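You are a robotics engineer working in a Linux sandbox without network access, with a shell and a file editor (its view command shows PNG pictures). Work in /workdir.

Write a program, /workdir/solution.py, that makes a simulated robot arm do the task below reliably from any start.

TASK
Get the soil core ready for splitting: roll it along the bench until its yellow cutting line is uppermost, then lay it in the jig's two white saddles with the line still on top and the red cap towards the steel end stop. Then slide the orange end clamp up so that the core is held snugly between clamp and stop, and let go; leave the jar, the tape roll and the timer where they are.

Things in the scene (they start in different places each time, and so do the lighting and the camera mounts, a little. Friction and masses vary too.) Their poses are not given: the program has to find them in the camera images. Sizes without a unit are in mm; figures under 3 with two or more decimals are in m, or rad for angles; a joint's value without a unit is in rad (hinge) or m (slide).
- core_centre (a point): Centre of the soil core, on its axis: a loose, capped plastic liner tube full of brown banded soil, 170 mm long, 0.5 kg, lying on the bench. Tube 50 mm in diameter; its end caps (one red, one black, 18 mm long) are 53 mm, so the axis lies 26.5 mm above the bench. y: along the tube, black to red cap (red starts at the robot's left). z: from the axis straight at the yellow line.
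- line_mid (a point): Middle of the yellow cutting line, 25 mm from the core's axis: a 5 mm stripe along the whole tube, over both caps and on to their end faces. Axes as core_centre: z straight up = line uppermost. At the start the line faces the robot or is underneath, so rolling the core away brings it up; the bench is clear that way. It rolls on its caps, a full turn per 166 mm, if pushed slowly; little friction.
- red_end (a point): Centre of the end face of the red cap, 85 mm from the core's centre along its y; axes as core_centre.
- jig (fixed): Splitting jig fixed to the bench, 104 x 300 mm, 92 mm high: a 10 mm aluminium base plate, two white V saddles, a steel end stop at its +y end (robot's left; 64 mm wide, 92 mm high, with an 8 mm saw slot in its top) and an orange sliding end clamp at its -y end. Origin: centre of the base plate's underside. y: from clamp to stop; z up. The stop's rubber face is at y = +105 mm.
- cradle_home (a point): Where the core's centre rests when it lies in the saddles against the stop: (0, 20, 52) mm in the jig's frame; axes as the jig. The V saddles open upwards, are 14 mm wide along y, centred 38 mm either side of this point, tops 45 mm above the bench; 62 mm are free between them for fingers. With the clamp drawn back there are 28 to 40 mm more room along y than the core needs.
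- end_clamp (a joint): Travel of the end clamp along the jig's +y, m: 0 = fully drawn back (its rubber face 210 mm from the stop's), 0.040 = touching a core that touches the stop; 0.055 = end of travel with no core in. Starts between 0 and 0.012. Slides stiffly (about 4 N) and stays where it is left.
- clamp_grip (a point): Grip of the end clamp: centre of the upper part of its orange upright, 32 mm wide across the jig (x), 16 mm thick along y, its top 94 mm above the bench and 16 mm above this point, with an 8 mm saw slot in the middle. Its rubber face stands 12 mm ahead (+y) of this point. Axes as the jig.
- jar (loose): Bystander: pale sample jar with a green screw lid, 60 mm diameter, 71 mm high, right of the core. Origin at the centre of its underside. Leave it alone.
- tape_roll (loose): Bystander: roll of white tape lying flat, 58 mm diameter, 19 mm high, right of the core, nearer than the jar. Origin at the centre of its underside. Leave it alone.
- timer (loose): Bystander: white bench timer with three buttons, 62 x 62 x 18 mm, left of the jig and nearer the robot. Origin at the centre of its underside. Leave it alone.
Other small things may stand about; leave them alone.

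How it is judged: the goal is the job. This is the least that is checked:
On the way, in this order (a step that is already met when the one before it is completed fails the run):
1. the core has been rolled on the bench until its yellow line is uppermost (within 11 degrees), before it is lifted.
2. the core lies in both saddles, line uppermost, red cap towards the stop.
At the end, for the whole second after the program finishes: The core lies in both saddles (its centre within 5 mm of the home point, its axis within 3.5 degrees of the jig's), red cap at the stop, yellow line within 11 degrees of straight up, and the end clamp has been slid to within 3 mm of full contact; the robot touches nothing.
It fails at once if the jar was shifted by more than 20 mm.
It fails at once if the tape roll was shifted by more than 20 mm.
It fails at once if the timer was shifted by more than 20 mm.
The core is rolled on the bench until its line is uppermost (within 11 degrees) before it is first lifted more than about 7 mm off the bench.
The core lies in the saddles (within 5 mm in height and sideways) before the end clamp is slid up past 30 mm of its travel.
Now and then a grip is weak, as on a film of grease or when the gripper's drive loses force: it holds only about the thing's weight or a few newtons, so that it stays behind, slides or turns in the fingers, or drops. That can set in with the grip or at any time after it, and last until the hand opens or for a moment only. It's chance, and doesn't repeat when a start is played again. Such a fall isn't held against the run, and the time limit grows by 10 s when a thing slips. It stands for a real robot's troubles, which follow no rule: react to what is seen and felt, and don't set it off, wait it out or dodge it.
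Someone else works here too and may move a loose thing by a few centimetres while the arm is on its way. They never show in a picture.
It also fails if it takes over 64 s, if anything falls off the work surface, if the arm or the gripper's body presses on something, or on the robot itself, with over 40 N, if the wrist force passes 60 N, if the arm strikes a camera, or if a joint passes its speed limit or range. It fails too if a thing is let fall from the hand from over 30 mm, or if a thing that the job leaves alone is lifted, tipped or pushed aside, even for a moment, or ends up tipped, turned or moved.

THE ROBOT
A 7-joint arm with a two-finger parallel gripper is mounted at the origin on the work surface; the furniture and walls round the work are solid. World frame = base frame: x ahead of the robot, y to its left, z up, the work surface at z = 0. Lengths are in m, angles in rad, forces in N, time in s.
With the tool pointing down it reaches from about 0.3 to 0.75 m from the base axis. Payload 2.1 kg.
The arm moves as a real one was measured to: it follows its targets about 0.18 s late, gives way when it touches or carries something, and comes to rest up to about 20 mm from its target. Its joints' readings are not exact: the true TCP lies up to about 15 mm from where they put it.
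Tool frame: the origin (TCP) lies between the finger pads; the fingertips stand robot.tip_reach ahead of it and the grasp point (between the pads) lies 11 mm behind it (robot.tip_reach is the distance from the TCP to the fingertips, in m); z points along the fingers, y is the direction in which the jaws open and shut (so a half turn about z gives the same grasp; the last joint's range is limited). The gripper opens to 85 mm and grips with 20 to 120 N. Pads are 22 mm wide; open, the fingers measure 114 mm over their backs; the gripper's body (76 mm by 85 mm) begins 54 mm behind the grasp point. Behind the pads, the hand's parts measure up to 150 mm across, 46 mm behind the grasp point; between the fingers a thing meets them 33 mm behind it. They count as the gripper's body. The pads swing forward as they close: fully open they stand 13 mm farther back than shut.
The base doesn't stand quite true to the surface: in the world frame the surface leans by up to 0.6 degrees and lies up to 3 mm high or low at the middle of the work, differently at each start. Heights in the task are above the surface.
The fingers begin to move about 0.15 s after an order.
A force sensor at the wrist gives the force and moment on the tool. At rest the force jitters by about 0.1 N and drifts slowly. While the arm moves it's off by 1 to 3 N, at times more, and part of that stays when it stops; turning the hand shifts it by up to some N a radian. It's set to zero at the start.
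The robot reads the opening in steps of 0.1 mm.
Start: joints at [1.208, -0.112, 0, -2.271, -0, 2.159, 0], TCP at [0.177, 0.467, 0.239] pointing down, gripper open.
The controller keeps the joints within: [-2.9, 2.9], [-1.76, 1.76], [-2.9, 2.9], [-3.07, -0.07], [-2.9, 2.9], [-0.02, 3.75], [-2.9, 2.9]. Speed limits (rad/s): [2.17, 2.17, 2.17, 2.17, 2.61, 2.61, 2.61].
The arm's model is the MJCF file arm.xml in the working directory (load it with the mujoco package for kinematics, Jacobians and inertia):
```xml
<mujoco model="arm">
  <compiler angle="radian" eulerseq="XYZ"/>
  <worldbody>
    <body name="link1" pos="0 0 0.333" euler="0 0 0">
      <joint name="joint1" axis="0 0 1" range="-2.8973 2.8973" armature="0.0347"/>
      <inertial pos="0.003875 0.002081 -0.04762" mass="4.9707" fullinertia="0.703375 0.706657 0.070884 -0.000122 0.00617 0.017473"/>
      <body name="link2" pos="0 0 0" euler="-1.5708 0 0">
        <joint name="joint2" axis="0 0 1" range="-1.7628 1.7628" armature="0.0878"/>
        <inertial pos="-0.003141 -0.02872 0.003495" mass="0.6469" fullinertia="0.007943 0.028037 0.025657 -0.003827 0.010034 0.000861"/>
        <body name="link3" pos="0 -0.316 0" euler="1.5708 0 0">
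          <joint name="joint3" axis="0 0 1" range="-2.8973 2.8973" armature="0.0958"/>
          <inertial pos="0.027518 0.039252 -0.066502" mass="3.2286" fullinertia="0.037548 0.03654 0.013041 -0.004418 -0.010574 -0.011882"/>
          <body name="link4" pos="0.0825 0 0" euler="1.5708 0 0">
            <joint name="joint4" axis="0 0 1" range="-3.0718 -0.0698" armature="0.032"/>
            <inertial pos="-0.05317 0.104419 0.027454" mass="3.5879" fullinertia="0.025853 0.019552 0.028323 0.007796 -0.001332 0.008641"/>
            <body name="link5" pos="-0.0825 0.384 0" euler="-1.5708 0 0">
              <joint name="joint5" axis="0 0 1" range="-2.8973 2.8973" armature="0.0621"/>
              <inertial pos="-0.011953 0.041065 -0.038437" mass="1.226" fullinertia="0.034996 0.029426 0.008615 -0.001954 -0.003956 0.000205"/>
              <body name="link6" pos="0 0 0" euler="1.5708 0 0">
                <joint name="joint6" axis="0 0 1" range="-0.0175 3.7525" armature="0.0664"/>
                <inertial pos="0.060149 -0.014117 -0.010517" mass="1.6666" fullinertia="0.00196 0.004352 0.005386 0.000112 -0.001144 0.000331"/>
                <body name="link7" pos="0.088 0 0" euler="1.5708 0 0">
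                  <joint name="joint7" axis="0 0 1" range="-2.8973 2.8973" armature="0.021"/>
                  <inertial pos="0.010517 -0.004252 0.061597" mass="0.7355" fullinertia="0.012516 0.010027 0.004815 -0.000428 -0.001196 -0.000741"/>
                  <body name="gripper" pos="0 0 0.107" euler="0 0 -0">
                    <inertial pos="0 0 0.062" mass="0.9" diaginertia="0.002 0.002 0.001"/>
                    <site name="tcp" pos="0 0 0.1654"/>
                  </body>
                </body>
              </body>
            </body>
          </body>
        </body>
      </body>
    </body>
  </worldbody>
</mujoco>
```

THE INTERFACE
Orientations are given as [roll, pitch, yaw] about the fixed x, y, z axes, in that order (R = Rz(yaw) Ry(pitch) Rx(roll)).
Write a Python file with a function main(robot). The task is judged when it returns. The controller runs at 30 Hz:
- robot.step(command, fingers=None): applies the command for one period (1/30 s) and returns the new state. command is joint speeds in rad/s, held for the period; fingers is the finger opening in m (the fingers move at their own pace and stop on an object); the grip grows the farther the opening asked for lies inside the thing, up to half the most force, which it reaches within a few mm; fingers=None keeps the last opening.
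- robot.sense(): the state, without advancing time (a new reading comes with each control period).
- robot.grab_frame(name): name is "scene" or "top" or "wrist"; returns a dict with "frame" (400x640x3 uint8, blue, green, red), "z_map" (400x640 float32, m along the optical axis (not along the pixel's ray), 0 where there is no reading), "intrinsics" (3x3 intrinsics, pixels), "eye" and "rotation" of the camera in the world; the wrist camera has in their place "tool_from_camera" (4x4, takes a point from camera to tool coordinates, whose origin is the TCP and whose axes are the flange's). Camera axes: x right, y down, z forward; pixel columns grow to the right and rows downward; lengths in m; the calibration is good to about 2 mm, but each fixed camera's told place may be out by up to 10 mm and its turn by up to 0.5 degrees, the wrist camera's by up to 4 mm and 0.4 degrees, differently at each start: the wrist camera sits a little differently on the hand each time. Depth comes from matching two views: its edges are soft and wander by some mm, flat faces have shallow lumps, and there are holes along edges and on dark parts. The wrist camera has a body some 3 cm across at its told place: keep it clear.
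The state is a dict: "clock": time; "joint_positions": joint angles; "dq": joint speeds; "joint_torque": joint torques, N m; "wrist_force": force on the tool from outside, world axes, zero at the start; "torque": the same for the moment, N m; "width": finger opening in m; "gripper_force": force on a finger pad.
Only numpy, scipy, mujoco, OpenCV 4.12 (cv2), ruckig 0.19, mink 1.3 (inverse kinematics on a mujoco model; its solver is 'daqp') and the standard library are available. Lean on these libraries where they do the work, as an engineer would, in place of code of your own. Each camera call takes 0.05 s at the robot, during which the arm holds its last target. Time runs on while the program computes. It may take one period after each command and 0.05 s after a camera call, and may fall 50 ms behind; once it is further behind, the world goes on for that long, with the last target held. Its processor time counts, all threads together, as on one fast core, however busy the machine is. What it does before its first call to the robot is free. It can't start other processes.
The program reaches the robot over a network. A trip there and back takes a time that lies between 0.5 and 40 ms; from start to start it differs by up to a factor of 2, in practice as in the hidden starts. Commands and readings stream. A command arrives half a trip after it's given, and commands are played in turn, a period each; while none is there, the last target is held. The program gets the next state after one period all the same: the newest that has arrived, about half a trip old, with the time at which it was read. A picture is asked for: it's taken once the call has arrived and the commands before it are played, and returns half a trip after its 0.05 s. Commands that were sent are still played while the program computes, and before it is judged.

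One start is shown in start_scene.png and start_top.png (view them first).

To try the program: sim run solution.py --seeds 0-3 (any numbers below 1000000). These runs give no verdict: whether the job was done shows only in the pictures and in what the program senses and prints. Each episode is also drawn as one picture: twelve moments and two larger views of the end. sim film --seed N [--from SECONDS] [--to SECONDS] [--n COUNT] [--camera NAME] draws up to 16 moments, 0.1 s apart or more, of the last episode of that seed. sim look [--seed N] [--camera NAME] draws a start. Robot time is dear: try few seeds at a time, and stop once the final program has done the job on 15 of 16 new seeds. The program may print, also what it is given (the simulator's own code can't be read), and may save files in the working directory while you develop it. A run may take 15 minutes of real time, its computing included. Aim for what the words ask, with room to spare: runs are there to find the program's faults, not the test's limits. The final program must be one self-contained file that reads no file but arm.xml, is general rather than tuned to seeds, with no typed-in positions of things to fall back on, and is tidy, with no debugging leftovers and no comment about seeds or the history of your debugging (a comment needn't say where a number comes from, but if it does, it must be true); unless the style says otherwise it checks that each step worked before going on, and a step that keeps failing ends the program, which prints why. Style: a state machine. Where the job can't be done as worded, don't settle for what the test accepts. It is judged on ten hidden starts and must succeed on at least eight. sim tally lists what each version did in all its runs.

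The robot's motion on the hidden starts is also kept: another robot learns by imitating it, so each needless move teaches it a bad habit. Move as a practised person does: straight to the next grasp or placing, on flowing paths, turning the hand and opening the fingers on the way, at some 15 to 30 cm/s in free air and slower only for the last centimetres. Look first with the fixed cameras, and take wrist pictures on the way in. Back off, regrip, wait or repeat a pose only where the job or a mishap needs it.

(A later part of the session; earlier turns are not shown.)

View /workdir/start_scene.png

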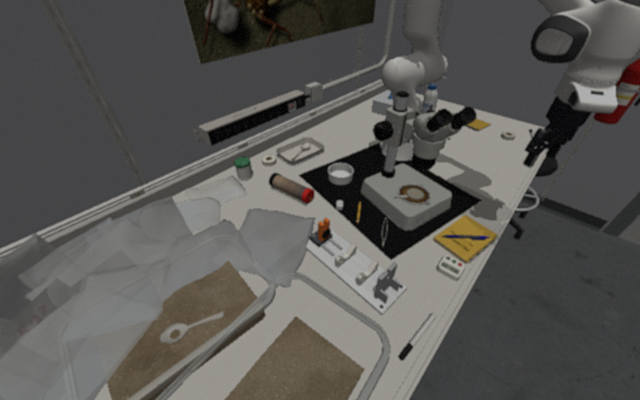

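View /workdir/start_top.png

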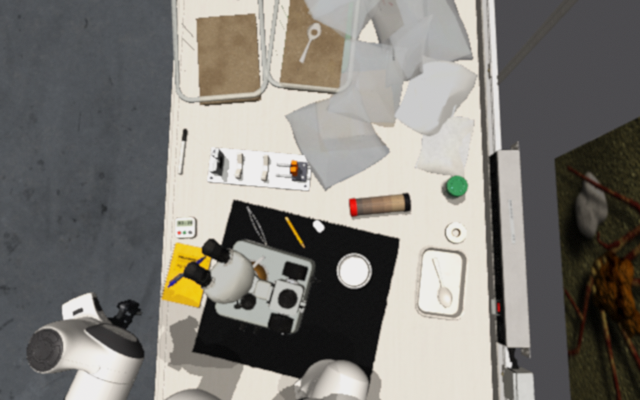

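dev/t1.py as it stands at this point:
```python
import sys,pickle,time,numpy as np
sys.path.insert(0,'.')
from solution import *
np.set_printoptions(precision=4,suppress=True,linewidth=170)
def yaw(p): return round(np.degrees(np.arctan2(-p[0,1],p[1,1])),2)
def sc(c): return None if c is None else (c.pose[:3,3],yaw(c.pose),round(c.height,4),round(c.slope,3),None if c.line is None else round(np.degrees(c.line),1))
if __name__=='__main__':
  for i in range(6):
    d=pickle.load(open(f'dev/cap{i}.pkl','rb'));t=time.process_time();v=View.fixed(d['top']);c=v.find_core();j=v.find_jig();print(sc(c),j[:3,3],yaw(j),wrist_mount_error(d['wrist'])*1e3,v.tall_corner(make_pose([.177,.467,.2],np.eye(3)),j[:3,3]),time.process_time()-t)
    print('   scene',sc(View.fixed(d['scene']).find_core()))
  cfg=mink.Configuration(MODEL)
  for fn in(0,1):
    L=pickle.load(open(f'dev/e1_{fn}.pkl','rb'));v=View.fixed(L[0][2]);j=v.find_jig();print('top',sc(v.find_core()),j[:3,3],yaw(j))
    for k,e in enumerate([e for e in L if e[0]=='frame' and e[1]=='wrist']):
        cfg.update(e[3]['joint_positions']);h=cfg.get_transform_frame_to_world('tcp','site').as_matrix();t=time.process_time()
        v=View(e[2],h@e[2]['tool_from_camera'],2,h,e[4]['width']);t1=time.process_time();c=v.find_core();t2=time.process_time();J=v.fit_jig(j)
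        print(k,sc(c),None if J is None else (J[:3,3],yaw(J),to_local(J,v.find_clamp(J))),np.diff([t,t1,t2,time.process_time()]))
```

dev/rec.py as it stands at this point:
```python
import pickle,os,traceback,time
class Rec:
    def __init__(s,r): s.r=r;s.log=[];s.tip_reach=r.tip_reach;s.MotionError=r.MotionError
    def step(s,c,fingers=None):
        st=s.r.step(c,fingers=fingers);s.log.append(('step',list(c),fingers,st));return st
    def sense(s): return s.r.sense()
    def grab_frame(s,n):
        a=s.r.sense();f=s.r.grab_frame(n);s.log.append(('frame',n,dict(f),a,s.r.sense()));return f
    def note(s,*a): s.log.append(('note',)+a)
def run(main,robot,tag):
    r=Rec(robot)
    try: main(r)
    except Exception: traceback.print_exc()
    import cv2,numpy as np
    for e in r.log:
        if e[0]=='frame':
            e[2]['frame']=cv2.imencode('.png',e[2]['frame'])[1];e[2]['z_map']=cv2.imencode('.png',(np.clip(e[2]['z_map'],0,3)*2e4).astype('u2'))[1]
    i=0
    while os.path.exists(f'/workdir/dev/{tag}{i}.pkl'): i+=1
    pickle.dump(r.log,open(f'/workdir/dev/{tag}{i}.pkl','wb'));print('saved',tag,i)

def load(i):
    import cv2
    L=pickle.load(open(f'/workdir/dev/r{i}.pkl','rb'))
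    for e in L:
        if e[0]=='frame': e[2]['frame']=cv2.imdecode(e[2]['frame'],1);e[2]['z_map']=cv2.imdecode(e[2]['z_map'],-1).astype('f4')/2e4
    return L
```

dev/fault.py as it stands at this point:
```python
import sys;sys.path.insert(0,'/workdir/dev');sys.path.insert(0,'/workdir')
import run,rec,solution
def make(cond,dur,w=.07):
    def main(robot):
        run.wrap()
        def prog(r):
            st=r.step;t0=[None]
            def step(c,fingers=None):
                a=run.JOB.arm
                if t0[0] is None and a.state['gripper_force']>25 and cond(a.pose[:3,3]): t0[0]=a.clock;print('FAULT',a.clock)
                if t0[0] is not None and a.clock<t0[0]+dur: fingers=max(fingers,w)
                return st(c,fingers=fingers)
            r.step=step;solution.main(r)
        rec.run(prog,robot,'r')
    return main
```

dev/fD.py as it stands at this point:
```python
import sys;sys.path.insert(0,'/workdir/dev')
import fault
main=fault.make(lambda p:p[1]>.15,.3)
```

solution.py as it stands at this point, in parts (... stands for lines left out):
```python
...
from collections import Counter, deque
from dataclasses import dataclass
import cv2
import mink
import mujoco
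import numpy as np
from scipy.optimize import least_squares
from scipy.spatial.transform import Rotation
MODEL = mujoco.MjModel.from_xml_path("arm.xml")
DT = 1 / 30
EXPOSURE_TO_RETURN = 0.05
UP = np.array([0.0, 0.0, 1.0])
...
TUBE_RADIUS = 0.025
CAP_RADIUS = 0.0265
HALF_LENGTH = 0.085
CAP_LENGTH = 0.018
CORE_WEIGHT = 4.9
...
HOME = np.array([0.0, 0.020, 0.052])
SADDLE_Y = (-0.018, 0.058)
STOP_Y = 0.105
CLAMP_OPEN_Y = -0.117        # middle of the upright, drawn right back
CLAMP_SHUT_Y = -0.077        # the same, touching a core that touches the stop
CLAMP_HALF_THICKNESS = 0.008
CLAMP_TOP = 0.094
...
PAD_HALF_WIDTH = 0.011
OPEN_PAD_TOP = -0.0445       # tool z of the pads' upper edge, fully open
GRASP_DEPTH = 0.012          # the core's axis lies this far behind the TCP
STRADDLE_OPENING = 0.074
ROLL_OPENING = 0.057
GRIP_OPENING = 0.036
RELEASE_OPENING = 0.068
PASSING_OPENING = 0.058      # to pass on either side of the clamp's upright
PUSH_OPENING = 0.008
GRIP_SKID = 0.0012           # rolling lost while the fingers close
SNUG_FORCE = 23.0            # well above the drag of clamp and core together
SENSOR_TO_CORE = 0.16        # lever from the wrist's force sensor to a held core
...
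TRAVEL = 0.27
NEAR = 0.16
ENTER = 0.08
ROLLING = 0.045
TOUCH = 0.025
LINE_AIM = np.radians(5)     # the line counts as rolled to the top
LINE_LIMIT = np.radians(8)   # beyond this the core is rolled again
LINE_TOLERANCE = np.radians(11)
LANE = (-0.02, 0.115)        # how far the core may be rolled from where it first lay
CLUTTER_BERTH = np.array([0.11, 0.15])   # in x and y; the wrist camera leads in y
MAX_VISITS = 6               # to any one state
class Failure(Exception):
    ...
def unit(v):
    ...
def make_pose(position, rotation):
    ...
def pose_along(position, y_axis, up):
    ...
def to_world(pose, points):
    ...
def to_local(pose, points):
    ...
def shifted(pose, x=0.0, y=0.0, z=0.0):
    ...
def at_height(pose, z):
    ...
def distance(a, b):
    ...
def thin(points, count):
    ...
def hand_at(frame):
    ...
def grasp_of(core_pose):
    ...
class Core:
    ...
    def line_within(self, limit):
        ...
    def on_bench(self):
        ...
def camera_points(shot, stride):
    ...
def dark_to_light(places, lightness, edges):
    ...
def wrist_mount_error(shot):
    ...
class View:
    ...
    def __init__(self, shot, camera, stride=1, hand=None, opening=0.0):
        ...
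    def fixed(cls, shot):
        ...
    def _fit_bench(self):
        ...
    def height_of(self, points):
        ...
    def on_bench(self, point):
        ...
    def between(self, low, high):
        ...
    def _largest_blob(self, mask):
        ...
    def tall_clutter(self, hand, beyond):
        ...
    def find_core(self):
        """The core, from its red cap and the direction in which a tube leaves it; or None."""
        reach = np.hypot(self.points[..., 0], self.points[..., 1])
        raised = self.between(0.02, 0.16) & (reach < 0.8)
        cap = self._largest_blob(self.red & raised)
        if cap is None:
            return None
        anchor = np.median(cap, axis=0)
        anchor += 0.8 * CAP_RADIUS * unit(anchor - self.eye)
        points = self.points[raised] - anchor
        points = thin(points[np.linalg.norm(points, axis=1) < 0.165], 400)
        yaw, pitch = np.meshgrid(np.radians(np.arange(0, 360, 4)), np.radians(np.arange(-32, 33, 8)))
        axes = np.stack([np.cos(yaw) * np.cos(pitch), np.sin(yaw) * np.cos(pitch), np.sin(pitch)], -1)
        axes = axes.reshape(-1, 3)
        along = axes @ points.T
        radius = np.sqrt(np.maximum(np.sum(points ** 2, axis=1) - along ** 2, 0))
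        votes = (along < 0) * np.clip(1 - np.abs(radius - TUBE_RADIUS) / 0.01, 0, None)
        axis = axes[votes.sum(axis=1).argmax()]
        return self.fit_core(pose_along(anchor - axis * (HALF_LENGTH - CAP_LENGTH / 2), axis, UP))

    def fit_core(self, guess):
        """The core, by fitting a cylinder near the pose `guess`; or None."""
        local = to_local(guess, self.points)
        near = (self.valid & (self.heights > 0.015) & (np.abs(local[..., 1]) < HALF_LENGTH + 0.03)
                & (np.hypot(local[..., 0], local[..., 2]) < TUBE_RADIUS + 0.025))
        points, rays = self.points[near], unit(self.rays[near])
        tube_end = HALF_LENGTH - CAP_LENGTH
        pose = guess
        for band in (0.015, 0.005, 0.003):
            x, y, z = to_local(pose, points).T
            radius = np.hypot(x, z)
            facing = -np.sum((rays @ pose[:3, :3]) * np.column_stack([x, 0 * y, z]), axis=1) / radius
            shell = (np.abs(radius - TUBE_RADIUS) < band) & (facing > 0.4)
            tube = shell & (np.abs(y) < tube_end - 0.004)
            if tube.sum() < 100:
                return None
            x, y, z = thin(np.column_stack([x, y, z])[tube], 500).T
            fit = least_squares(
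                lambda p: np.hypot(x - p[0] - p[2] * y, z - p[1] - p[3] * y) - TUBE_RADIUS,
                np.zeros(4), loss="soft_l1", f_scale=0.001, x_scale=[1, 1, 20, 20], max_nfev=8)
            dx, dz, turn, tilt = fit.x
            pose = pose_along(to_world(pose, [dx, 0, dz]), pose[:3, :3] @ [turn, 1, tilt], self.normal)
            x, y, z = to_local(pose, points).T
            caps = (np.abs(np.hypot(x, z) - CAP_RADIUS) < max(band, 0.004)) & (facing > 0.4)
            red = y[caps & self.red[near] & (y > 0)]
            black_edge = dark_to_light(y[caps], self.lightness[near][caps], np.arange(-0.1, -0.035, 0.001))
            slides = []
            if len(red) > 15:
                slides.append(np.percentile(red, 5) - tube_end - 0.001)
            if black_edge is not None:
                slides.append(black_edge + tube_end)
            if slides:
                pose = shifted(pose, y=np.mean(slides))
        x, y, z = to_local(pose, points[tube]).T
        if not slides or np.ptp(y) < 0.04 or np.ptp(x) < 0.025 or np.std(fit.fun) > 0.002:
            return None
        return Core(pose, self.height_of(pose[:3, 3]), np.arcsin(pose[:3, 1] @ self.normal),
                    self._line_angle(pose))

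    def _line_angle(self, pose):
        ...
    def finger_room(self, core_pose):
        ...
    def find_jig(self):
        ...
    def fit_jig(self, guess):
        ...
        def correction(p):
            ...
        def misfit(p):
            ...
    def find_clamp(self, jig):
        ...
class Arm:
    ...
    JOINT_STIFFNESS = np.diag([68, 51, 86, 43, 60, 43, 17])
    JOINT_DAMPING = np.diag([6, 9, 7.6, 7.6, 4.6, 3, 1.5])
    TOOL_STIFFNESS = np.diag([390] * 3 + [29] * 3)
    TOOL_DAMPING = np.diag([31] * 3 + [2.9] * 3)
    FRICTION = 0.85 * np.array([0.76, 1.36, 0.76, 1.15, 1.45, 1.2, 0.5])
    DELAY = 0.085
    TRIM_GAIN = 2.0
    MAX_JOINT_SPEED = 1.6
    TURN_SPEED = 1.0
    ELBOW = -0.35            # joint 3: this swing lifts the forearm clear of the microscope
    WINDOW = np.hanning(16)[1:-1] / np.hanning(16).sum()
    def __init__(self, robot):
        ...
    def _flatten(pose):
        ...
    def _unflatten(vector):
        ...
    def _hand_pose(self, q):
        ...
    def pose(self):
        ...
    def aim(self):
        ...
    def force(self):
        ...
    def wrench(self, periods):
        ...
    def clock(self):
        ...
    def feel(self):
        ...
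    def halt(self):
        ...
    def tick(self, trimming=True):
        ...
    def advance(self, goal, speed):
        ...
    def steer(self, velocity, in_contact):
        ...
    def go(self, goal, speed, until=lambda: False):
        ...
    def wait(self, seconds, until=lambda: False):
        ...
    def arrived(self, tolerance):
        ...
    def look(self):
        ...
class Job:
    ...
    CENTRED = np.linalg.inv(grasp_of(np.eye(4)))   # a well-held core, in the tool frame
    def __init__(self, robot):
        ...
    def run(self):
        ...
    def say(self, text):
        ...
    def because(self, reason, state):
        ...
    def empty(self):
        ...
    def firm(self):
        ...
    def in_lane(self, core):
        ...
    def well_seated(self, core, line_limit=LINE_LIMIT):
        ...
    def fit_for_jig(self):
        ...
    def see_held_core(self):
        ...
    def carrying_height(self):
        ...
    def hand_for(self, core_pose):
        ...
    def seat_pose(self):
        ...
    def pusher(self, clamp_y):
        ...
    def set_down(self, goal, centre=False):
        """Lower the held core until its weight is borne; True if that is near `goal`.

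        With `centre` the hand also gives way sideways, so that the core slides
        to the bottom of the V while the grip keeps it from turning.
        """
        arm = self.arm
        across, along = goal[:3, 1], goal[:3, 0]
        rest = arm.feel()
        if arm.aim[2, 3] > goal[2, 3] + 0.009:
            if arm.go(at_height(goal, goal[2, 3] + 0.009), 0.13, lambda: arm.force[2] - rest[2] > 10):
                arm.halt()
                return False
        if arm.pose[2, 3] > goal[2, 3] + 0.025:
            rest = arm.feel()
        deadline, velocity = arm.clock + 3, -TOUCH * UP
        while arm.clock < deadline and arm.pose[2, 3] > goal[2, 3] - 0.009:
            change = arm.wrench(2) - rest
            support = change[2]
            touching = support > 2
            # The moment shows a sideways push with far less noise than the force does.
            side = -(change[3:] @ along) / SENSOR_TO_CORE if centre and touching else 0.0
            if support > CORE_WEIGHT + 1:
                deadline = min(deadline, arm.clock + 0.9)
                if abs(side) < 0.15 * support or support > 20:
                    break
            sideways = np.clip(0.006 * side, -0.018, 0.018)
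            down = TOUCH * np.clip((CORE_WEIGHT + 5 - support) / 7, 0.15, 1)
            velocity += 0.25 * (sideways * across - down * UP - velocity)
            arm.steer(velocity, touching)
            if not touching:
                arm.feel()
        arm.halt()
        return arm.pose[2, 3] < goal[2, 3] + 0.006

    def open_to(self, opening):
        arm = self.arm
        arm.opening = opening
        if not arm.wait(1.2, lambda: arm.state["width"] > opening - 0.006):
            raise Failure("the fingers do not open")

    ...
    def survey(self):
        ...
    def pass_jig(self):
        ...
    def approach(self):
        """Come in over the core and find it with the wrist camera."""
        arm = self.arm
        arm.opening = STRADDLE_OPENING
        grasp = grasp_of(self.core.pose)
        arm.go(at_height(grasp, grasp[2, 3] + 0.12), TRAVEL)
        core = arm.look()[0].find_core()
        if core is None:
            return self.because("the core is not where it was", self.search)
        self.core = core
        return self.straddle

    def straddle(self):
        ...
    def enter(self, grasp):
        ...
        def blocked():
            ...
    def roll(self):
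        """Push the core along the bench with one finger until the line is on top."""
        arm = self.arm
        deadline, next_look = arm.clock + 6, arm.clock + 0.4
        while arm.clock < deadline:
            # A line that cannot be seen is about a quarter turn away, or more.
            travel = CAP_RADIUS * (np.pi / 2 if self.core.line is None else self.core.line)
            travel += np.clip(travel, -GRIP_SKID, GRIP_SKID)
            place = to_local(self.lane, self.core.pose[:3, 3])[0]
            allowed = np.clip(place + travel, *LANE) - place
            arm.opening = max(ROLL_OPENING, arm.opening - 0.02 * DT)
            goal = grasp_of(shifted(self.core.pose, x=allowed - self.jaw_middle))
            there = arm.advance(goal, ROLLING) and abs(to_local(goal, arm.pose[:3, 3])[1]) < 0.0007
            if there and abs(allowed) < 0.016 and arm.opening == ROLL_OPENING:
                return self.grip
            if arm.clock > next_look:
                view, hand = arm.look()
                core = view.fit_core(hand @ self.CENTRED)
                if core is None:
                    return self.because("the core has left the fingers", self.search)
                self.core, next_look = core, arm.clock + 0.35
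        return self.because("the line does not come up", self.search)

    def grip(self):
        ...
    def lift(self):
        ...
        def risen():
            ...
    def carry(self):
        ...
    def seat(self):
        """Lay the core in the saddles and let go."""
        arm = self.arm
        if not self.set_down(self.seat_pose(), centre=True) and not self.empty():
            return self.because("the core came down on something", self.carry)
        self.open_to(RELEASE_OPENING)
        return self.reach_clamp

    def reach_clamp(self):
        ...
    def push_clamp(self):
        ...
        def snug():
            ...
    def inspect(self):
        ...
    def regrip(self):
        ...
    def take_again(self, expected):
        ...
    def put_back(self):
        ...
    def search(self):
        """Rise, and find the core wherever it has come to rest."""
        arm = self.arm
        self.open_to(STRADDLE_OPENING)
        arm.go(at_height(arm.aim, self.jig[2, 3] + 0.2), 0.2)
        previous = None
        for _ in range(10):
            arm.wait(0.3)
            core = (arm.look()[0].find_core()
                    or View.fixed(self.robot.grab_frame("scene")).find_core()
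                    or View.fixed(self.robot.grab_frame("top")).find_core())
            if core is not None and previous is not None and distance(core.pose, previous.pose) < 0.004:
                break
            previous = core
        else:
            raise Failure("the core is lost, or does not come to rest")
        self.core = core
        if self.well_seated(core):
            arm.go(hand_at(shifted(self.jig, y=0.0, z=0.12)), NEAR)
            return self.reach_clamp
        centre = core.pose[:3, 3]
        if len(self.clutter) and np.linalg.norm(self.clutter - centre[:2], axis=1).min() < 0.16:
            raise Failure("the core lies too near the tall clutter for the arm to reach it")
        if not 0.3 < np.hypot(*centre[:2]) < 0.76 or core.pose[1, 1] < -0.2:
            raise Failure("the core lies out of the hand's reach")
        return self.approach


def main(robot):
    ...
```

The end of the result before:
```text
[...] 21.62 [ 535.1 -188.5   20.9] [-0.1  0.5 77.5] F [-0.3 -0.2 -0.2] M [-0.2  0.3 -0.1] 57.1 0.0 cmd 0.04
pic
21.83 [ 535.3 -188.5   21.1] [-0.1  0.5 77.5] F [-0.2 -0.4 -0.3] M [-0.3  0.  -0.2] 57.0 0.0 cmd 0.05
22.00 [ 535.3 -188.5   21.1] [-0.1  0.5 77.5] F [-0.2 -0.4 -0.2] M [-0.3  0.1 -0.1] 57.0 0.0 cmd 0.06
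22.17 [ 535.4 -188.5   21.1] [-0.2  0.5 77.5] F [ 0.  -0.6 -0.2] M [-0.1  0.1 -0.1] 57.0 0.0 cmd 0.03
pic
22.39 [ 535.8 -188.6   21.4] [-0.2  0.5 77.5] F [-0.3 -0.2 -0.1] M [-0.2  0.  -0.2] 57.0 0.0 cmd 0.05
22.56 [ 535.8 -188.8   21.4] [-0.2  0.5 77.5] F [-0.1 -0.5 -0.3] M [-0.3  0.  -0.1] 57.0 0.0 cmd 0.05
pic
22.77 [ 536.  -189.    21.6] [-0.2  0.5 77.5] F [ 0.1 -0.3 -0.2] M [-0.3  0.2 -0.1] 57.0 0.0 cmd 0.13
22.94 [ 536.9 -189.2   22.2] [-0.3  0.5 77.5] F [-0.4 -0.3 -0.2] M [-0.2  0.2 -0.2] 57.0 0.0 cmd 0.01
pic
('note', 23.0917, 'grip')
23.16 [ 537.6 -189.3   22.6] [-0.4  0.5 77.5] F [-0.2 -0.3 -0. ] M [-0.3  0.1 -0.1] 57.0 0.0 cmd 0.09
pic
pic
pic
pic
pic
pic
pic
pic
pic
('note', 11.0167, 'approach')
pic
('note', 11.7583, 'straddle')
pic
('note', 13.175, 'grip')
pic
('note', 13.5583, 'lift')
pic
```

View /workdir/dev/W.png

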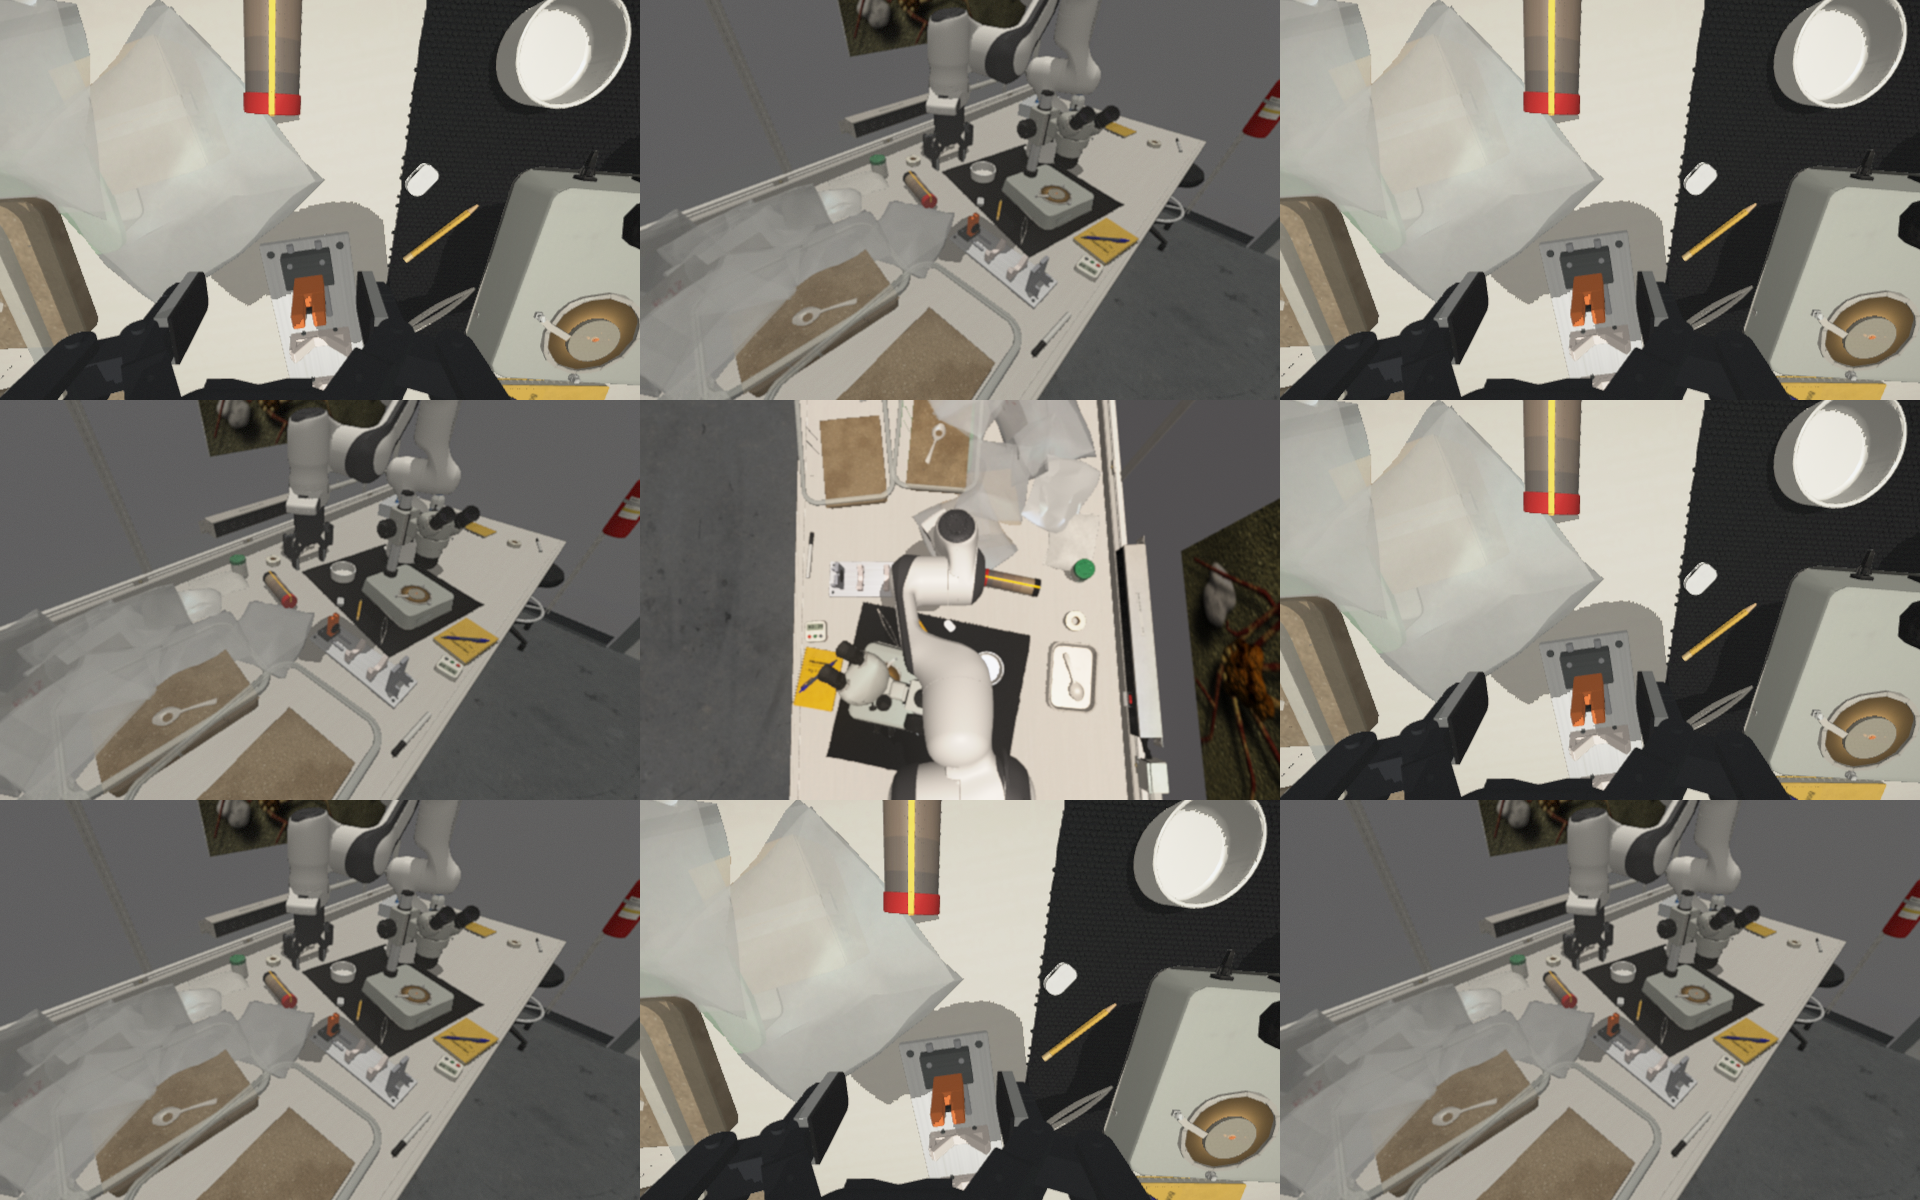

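```bash
cd /workdir; cat > dev/t7.py <<'E'
from t1 import *
import rec,solution
cfg=mink.Configuration(MODEL)
for i in map(int,sys.argv[1:]):
  L=rec.load(i);F=[e for e in L if e[0]=='frame'];me=wrist_mount_error([e for e in F if e[1]=='wrist'][0][2]);note=''
  for e in L:
    if e[0]=='note' and e[2][0]!=' ':note=e[2]
    if e[0]!='frame' or note not in('search','approach','straddle'):continue
    if e[1]=='wrist':
        cfg.update(e[3]['joint_positions']);h=cfg.get_transform_frame_to_world('tcp','site').as_matrix()
        v=View(e[2],shifted(h,*-me)@e[2]['tool_from_camera'],2,h,e[4]['width'])
    else: v=View.fixed(e[2])
    G=[];f=v.fit_core;v.fit_core=lambda g:(G.append((g[:3,3],yaw(g),g[2,1])),f(g))[1]
    t=time.process_time();c=v.find_core();print(i,note,e[1],round(e[3]['clock'],1),str(sc(c)).replace('np.float64',''),len(G),G if c is None else '',round(time.process_time()-t,3))
E
OMP_NUM_THREADS=1 OPENBLAS_NUM_THREADS=1 python dev/t7.py 1 2 3
```

```text
1 approach wrist 4.0 (array([ 0.5194, -0.187 ,  0.0342]), (-12.69), (0.0258), (-0.002), None) 1  0.012
1 straddle wrist 4.4 (array([ 0.5176, -0.1867,  0.0332]), (-12.72), (0.0259), (-0.004), None) 1  0.01
1 search wrist 9.9 None 1 [(array([ 0.6428, -0.0585,  0.0551]), np.float64(106.0), np.float64(-0.27563735581699916))] 0.01
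1 search scene 9.9 (array([ 0.5571, -0.1403,  0.0242]), (-12.44), (0.0258), (-0.004), (6.8)) 1  0.021
1 search wrist 10.2 None 1 [(array([ 0.6694, -0.0756,  0.0689]), np.float64(98.0), np.float64(-0.40673664307580026))] 0.005
1 search scene 10.3 None 1 [(array([ 0.6291, -0.0168,  0.0241]), np.float64(138.0), np.float64(0.0))] 0.016
1 search top 10.3 None 0 [] 0.002
1 search wrist 10.6 None 1 [(array([ 0.6674, -0.0555,  0.0593]), np.float64(114.0), np.float64(-0.2756373558169992))] 0.005
1 search scene 10.7 (array([ 0.5581, -0.1382,  0.0239]), (-12.4), (0.0256), (-0.003), (8.7)) 1  0.014
1 search wrist 11.0 None 1 [(array([ 0.6687, -0.0709,  0.0686]), np.float64(102.0), np.float64(-0.4067366430758002))] 0.005
1 search scene 11.0 (array([ 0.558 , -0.1391,  0.0235]), (-12.76), (0.0251), (0.007), (8.9)) 1  0.015
1 approach wrist 11.7 (array([ 0.5673, -0.156 ,  0.0346]), (-12.63), (0.026), (0.001), (6.6)) 1  0.011
1 straddle wrist 12.1 (array([ 0.5653, -0.156 ,  0.0336]), (-12.6), (0.026), (-0.004), (6.3)) 1  0.01
2 approach wrist 4.0 (array([ 0.5194, -0.187 ,  0.0342]), (-12.69), (0.0258), (-0.002), None) 1  0.01
2 straddle wrist 4.4 (array([ 0.5176, -0.1867,  0.0332]), (-12.72), (0.0259), (-0.004), None) 1  0.01
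2 search wrist 10.9 None 0 [] 0.001
2 search scene 11.0 (array([ 0.6069, -0.0479,  0.0247]), (-164.95), (0.0257), (-0.014), None) 1  0.015
2 search wrist 11.3 None 0 [] 0.001
2 search scene 11.4 (array([ 0.6064, -0.0478,  0.0251]), (-164.87), (0.026), (-0.008), None) 1  0.015
3 approach wrist 4.0 (array([ 0.5194, -0.187 ,  0.0341]), (-12.98), (0.0258), (-0.002), None) 1  0.01
3 straddle wrist 4.4 (array([ 0.5176, -0.187 ,  0.033 ]), (-12.95), (0.0258), (-0.006), None) 1  0.01
3 search wrist 12.6 (array([0.591 , 0.2334, 0.059 ]), (-1.19), (0.051), (0.002), (38.8)) 1  0.009
3 search wrist 12.9 (array([0.5911, 0.2329, 0.0591]), (-1.44), (0.0511), (0.002), (38.1)) 1  0.009
3 approach wrist 13.4 (array([0.5911, 0.2338, 0.0594]), (-1.22), (0.0512), (0.003), (40.2)) 1  0.009
3 straddle wrist 13.8 (array([0.5913, 0.2351, 0.0604]), (-1.24), (0.0511), (0.002), (39.7)) 1  0.01
```

```bash
cd /workdir; python - <<'E'
s=open('solution.py').read()
def rep(a,b):
    global s
    assert s.count(a)==1,a
    s=s.replace(a,b)
a=s.index("        votes = (along < 0)");b=s.index("    def fit_core")
s=s[:a]+'''        # A tube has points on its wall and few just inside or outside it; a sheet has both.
        weight = np.interp(radius - TUBE_RADIUS, [-0.014, -0.004, 0.004, 0.014, 0.022, 0.03], [-1, 1, 1, -1, -1, 0])
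        votes = np.sum(weight * (along < 0), axis=1)
        for _ in range(4):
            axis = axes[votes.argmax()]
            core = self.fit_core(pose_along(anchor - axis * (HALF_LENGTH - CAP_LENGTH / 2), axis, UP))
            if core is not None:
                return core
            votes[axes @ axis > np.cos(0.35)] = -np.inf
        return None

'''+s[b:]
rep('''        deadline, next_look = arm.clock + 6, arm.clock + 0.4
''','''        deadline, next_look, slack = arm.clock + 6, arm.clock + 0.4, 0.0
''')
rep('''            there = arm.advance(goal, ROLLING) and abs(to_local(goal, arm.pose[:3, 3])[1]) < 0.0007
            if there and abs(allowed) < 0.016 and arm.opening == ROLL_OPENING:
                return self.grip
''','''            if arm.advance(goal, ROLLING) and abs(allowed) < 0.016:
                # The joints stick over the last millimetre, so the demand eases with time.
                slack += 0.002 * DT
                if arm.opening == ROLL_OPENING and abs(to_local(goal, arm.pose[:3, 3])[1]) < max(slack, 0.0007):
                    return self.grip
''')
rep('''        if not self.set_down(self.seat_pose(), centre=True) and not self.empty():
''','''        landed = self.set_down(self.seat_pose(), centre=True)
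        if self.empty():
            return self.because("the core has dropped", self.search)
        if not landed:
''')
rep('''        arm = self.arm
        landed''','''        landed''')
rep('''0.13, lambda: arm.force[2] - rest[2] > 10):''','''0.13,
                      lambda: self.empty() or arm.force[2] - rest[2] > 10):''')
rep("while arm.clock < deadline and arm.pose[2, 3] > goal[2, 3] - 0.009:","while arm.clock < deadline and arm.pose[2, 3] > goal[2, 3] - 0.009 and not self.empty():")
rep('''or core.pose[1, 1] < -0.2:''','''or core.pose[:2, 1] @ unit(centre[:2]) < -0.85:''')
rep('''        arm.go(at_height(grasp, grasp[2, 3] + 0.12), TRAVEL)
''','''        arm.go(at_height(grasp, grasp[2, 3] + 0.12), TRAVEL)
''')
open('solution.py','w').write(s)
E
OMP_NUM_THREADS=1 OPENBLAS_NUM_THREADS=1 python dev/t7.py 1 2 3; python dev/t1.py | head -12 | cut -c1-110
mk(){ printf "import sys;sys.path.insert(0,'/workdir/dev')\nimport fault\nmain=fault.make($2)\n" > dev/f$1.py; }
mk E "lambda p:p[1]>-.05,.15"; mk F "lambda p:p[1]>.07,.15"
rm -f dev/r*.pkl; for f in "C 10" "E 12" "F 13"; do set -- $f; echo == $f; sim run dev/f$1.py --seeds $2 | grep -vE "s  (survey|pass_jig)$|jig \[|core \["; done
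```

```text
1 approach wrist 4.0 (array([ 0.5194, -0.187 ,  0.0342]), (-12.69), (0.0258), (-0.002), None) 1  0.015
1 straddle wrist 4.4 (array([ 0.5176, -0.1867,  0.0332]), (-12.72), (0.0259), (-0.004), None) 1  0.015
1 search wrist 9.9 (array([ 0.5693, -0.1562,  0.0354]), (-13.13), (0.0261), (0.003), (7.7)) 1  0.013
1 search scene 9.9 (array([ 0.5571, -0.1403,  0.0242]), (-12.44), (0.0258), (-0.004), (6.8)) 1  0.023
1 search wrist 10.2 (array([ 0.5697, -0.1563,  0.0356]), (-12.73), (0.0263), (-0.0), (6.7)) 1  0.013
1 search scene 10.3 (array([ 0.5568, -0.1404,  0.0237]), (-11.48), (0.0255), (0.016), (6.2)) 1  0.018
1 search top 10.3 None 0 [] 0.003
1 search wrist 10.6 (array([ 0.5695, -0.1562,  0.0357]), (-13.0), (0.0262), (0.001), (6.6)) 1  0.013
1 search scene 10.7 (array([ 0.5581, -0.1382,  0.0239]), (-12.4), (0.0256), (-0.003), (8.7)) 1  0.017
1 search wrist 11.0 (array([ 0.5695, -0.1563,  0.0356]), (-12.84), (0.0263), (-0.0), (6.1)) 1  0.012
1 search scene 11.0 (array([ 0.558 , -0.1391,  0.0235]), (-12.76), (0.0251), (0.007), (8.9)) 1  0.018
1 approach wrist 11.7 (array([ 0.5673, -0.156 ,  0.0346]), (-12.63), (0.026), (0.001), (6.6)) 1  0.013
1 straddle wrist 12.1 (array([ 0.5653, -0.156 ,  0.0336]), (-12.6), (0.026), (-0.004), (6.3)) 1  0.015
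2 approach wrist 4.0 (array([ 0.5194, -0.187 ,  0.0342]), (-12.69), (0.0258), (-0.002), None) 1  0.013
2 straddle wrist 4.4 (array([ 0.5176, -0.1867,  0.0332]), (-12.72), (0.0259), (-0.004), None) 1  0.013
2 search wrist 10.9 None 0 [] 0.001
2 search scene 11.0 (array([ 0.6069, -0.0479,  0.0247]), (-164.93), (0.0257), (-0.014), None) 1  0.018
2 search wrist 11.3 None 0 [] 0.001
2 search scene 11.4 (array([ 0.6064, -0.0478,  0.0251]), (-164.87), (0.026), (-0.008), None) 1  0.019
3 approach wrist 4.0 (array([ 0.5194, -0.187 ,  0.0341]), (-12.98), (0.0258), (-0.002), None) 1  0.013
3 straddle wrist 4.4 (array([ 0.5175, -0.1869,  0.0331]), (-12.84), (0.0259), (-0.005), None) 1  0.013
3 search wrist 12.6 (array([0.591 , 0.2334, 0.059 ]), (-1.19), (0.051), (0.002), (38.8)) 1  0.012
3 search wrist 12.9 (array([0.5912, 0.2331, 0.0591]), (-1.44), (0.051), (0.0), (38.2)) 1  0.012
3 approach wrist 13.4 (array([0.5911, 0.2338, 0.0594]), (-1.22), (0.0512), (0.003), (40.2)) 1  0.012
3 straddle wrist 13.8 (array([0.5914, 0.2351, 0.0603]), (-1.29), (0.0511), (0.003), (39.9)) 1  0.013
== C 10
seed 10: ran (36.53 s, 0.53 s of it while the program computed)
  peaks (forces smoothed over 0.04 s; joint_speed as a share of its limit): {'wrist_N': 25.12, 'joint_speed': 0.42}
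  printed:
      2.9 s  approach
      4.1 s  straddle
      5.5 s  roll
      7.1 s  grip
      7.4 s  lift
      7.8 s  carry
    FAULT 9.175
            core None tcp [589.6 206.4 147.8] t 9.82 w 47.0 F [-0.1 -1.1  0.6] g 0
      9.8 s    the core has turned in the fingers
      9.8 s  put_back
            core None tcp [590.6 221.  145.8] t 9.91 w 36.4 F [-0.4 -0.5  0.9] g 0
      9.9 s    the core has dropped
      9.9 s  search
     11.4 s  approach
     14.3 s  straddle
     15.9 s  grip
     16.3 s  lift
     16.7 s  put_back
     22.7 s  roll
     25.6 s  grip
     25.9 s  lift
     26.3 s  carry
     28.4 s  seat
     30.3 s  reach_clamp
     31.7 s  push_clamp
     33.5 s  inspect
     34.8 s  done: line +3.8 deg from the top, clamp at 40 mm
    saved r 0
seed 10 drawn, picture: /workdir/pics/film_29_10.png
1 run
== E 12
seed 12: ran (30.94 s, 0.48 s of it while the program computed)
  peaks (forces smoothed over 0.04 s; joint_speed as a share of its limit): {'wrist_N': 26.06, 'joint_speed': 0.37}
  printed:
      2.8 s  approach
      4.0 s  straddle
      5.5 s  roll
      7.3 s  grip
      7.6 s  lift
      8.1 s  carry
    FAULT 8.9
      9.4 s    the core has dropped
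      9.4 s  search
     10.9 s  approach
     11.6 s  straddle
     13.1 s  grip
     13.5 s  lift
     13.9 s  put_back
     17.9 s  roll
     19.8 s  grip
     20.1 s  lift
     20.6 s  carry
     22.4 s  seat
     24.6 s  reach_clamp
     26.0 s  push_clamp
     27.9 s  inspect
     29.2 s  done: line +1.7 deg from the top, clamp at 37 mm
    saved r 1
seed 12 drawn, picture: /workdir/pics/film_30_12.png
1 run
== F 13
seed 13: ran (32.14 s, 0.49 s of it while the program computed)
  peaks (forces smoothed over 0.04 s; joint_speed as a share of its limit): {'wrist_N': 25.27, 'joint_speed': 0.4}; upsets: ['core was moved 32 mm at 3.5 s']
  printed:
      2.9 s  approach
      4.1 s  straddle
      5.7 s  roll
      7.9 s  grip
      8.2 s  lift
      8.7 s  carry
    FAULT 10.1417
            core None tcp [627.3 201.6 148.8] t 10.59 w 52.0 F [-0.8 -1.5  2.7] g 0
     10.6 s    the core has turned in the fingers
     10.6 s  put_back
            core None tcp [630.4 221.9 149.4] t 10.71 w 36.4 F [-0.6 -1.   1.6] g 0
     10.7 s    the core has dropped
     10.7 s  search
     12.2 s  approach
     13.3 s  straddle
     15.0 s  grip
     15.4 s  lift
     15.8 s  put_back
     20.1 s  roll
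     21.1 s  grip
     21.4 s  lift
     21.9 s  carry
     23.8 s  seat
     25.8 s  reach_clamp
     27.2 s  push_clamp
     29.2 s  inspect
     30.4 s  done: line +2.5 deg from the top, clamp at 37 mm
    saved r 2
seed 13 drawn, picture: /workdir/pics/film_31_13.png
1 run
Traceback (most recent call last):
  File "/workdir/dev/t1.py", line 9, in <module>
    d=pickle.load(open(f'dev/cap{i}.pkl','rb'));t=time.process_time();v=View.fixed(d['top']);c=v.find_core();j=v.find_jig();print(sc(c),j[:3,3],yaw(j),wrist_mount_error(d['wrist'])*1e3,v.tall_corner(make_pose([.177,.467,.2],np.eye(3)),j[:3,3]),time.process_time()-t)
                                                                                                                                                                                         ^^^^^^^^^^^^^
AttributeError: 'View' object has no attribute 'tall_corner'. Did you mean: 'tall_clutter'?
```

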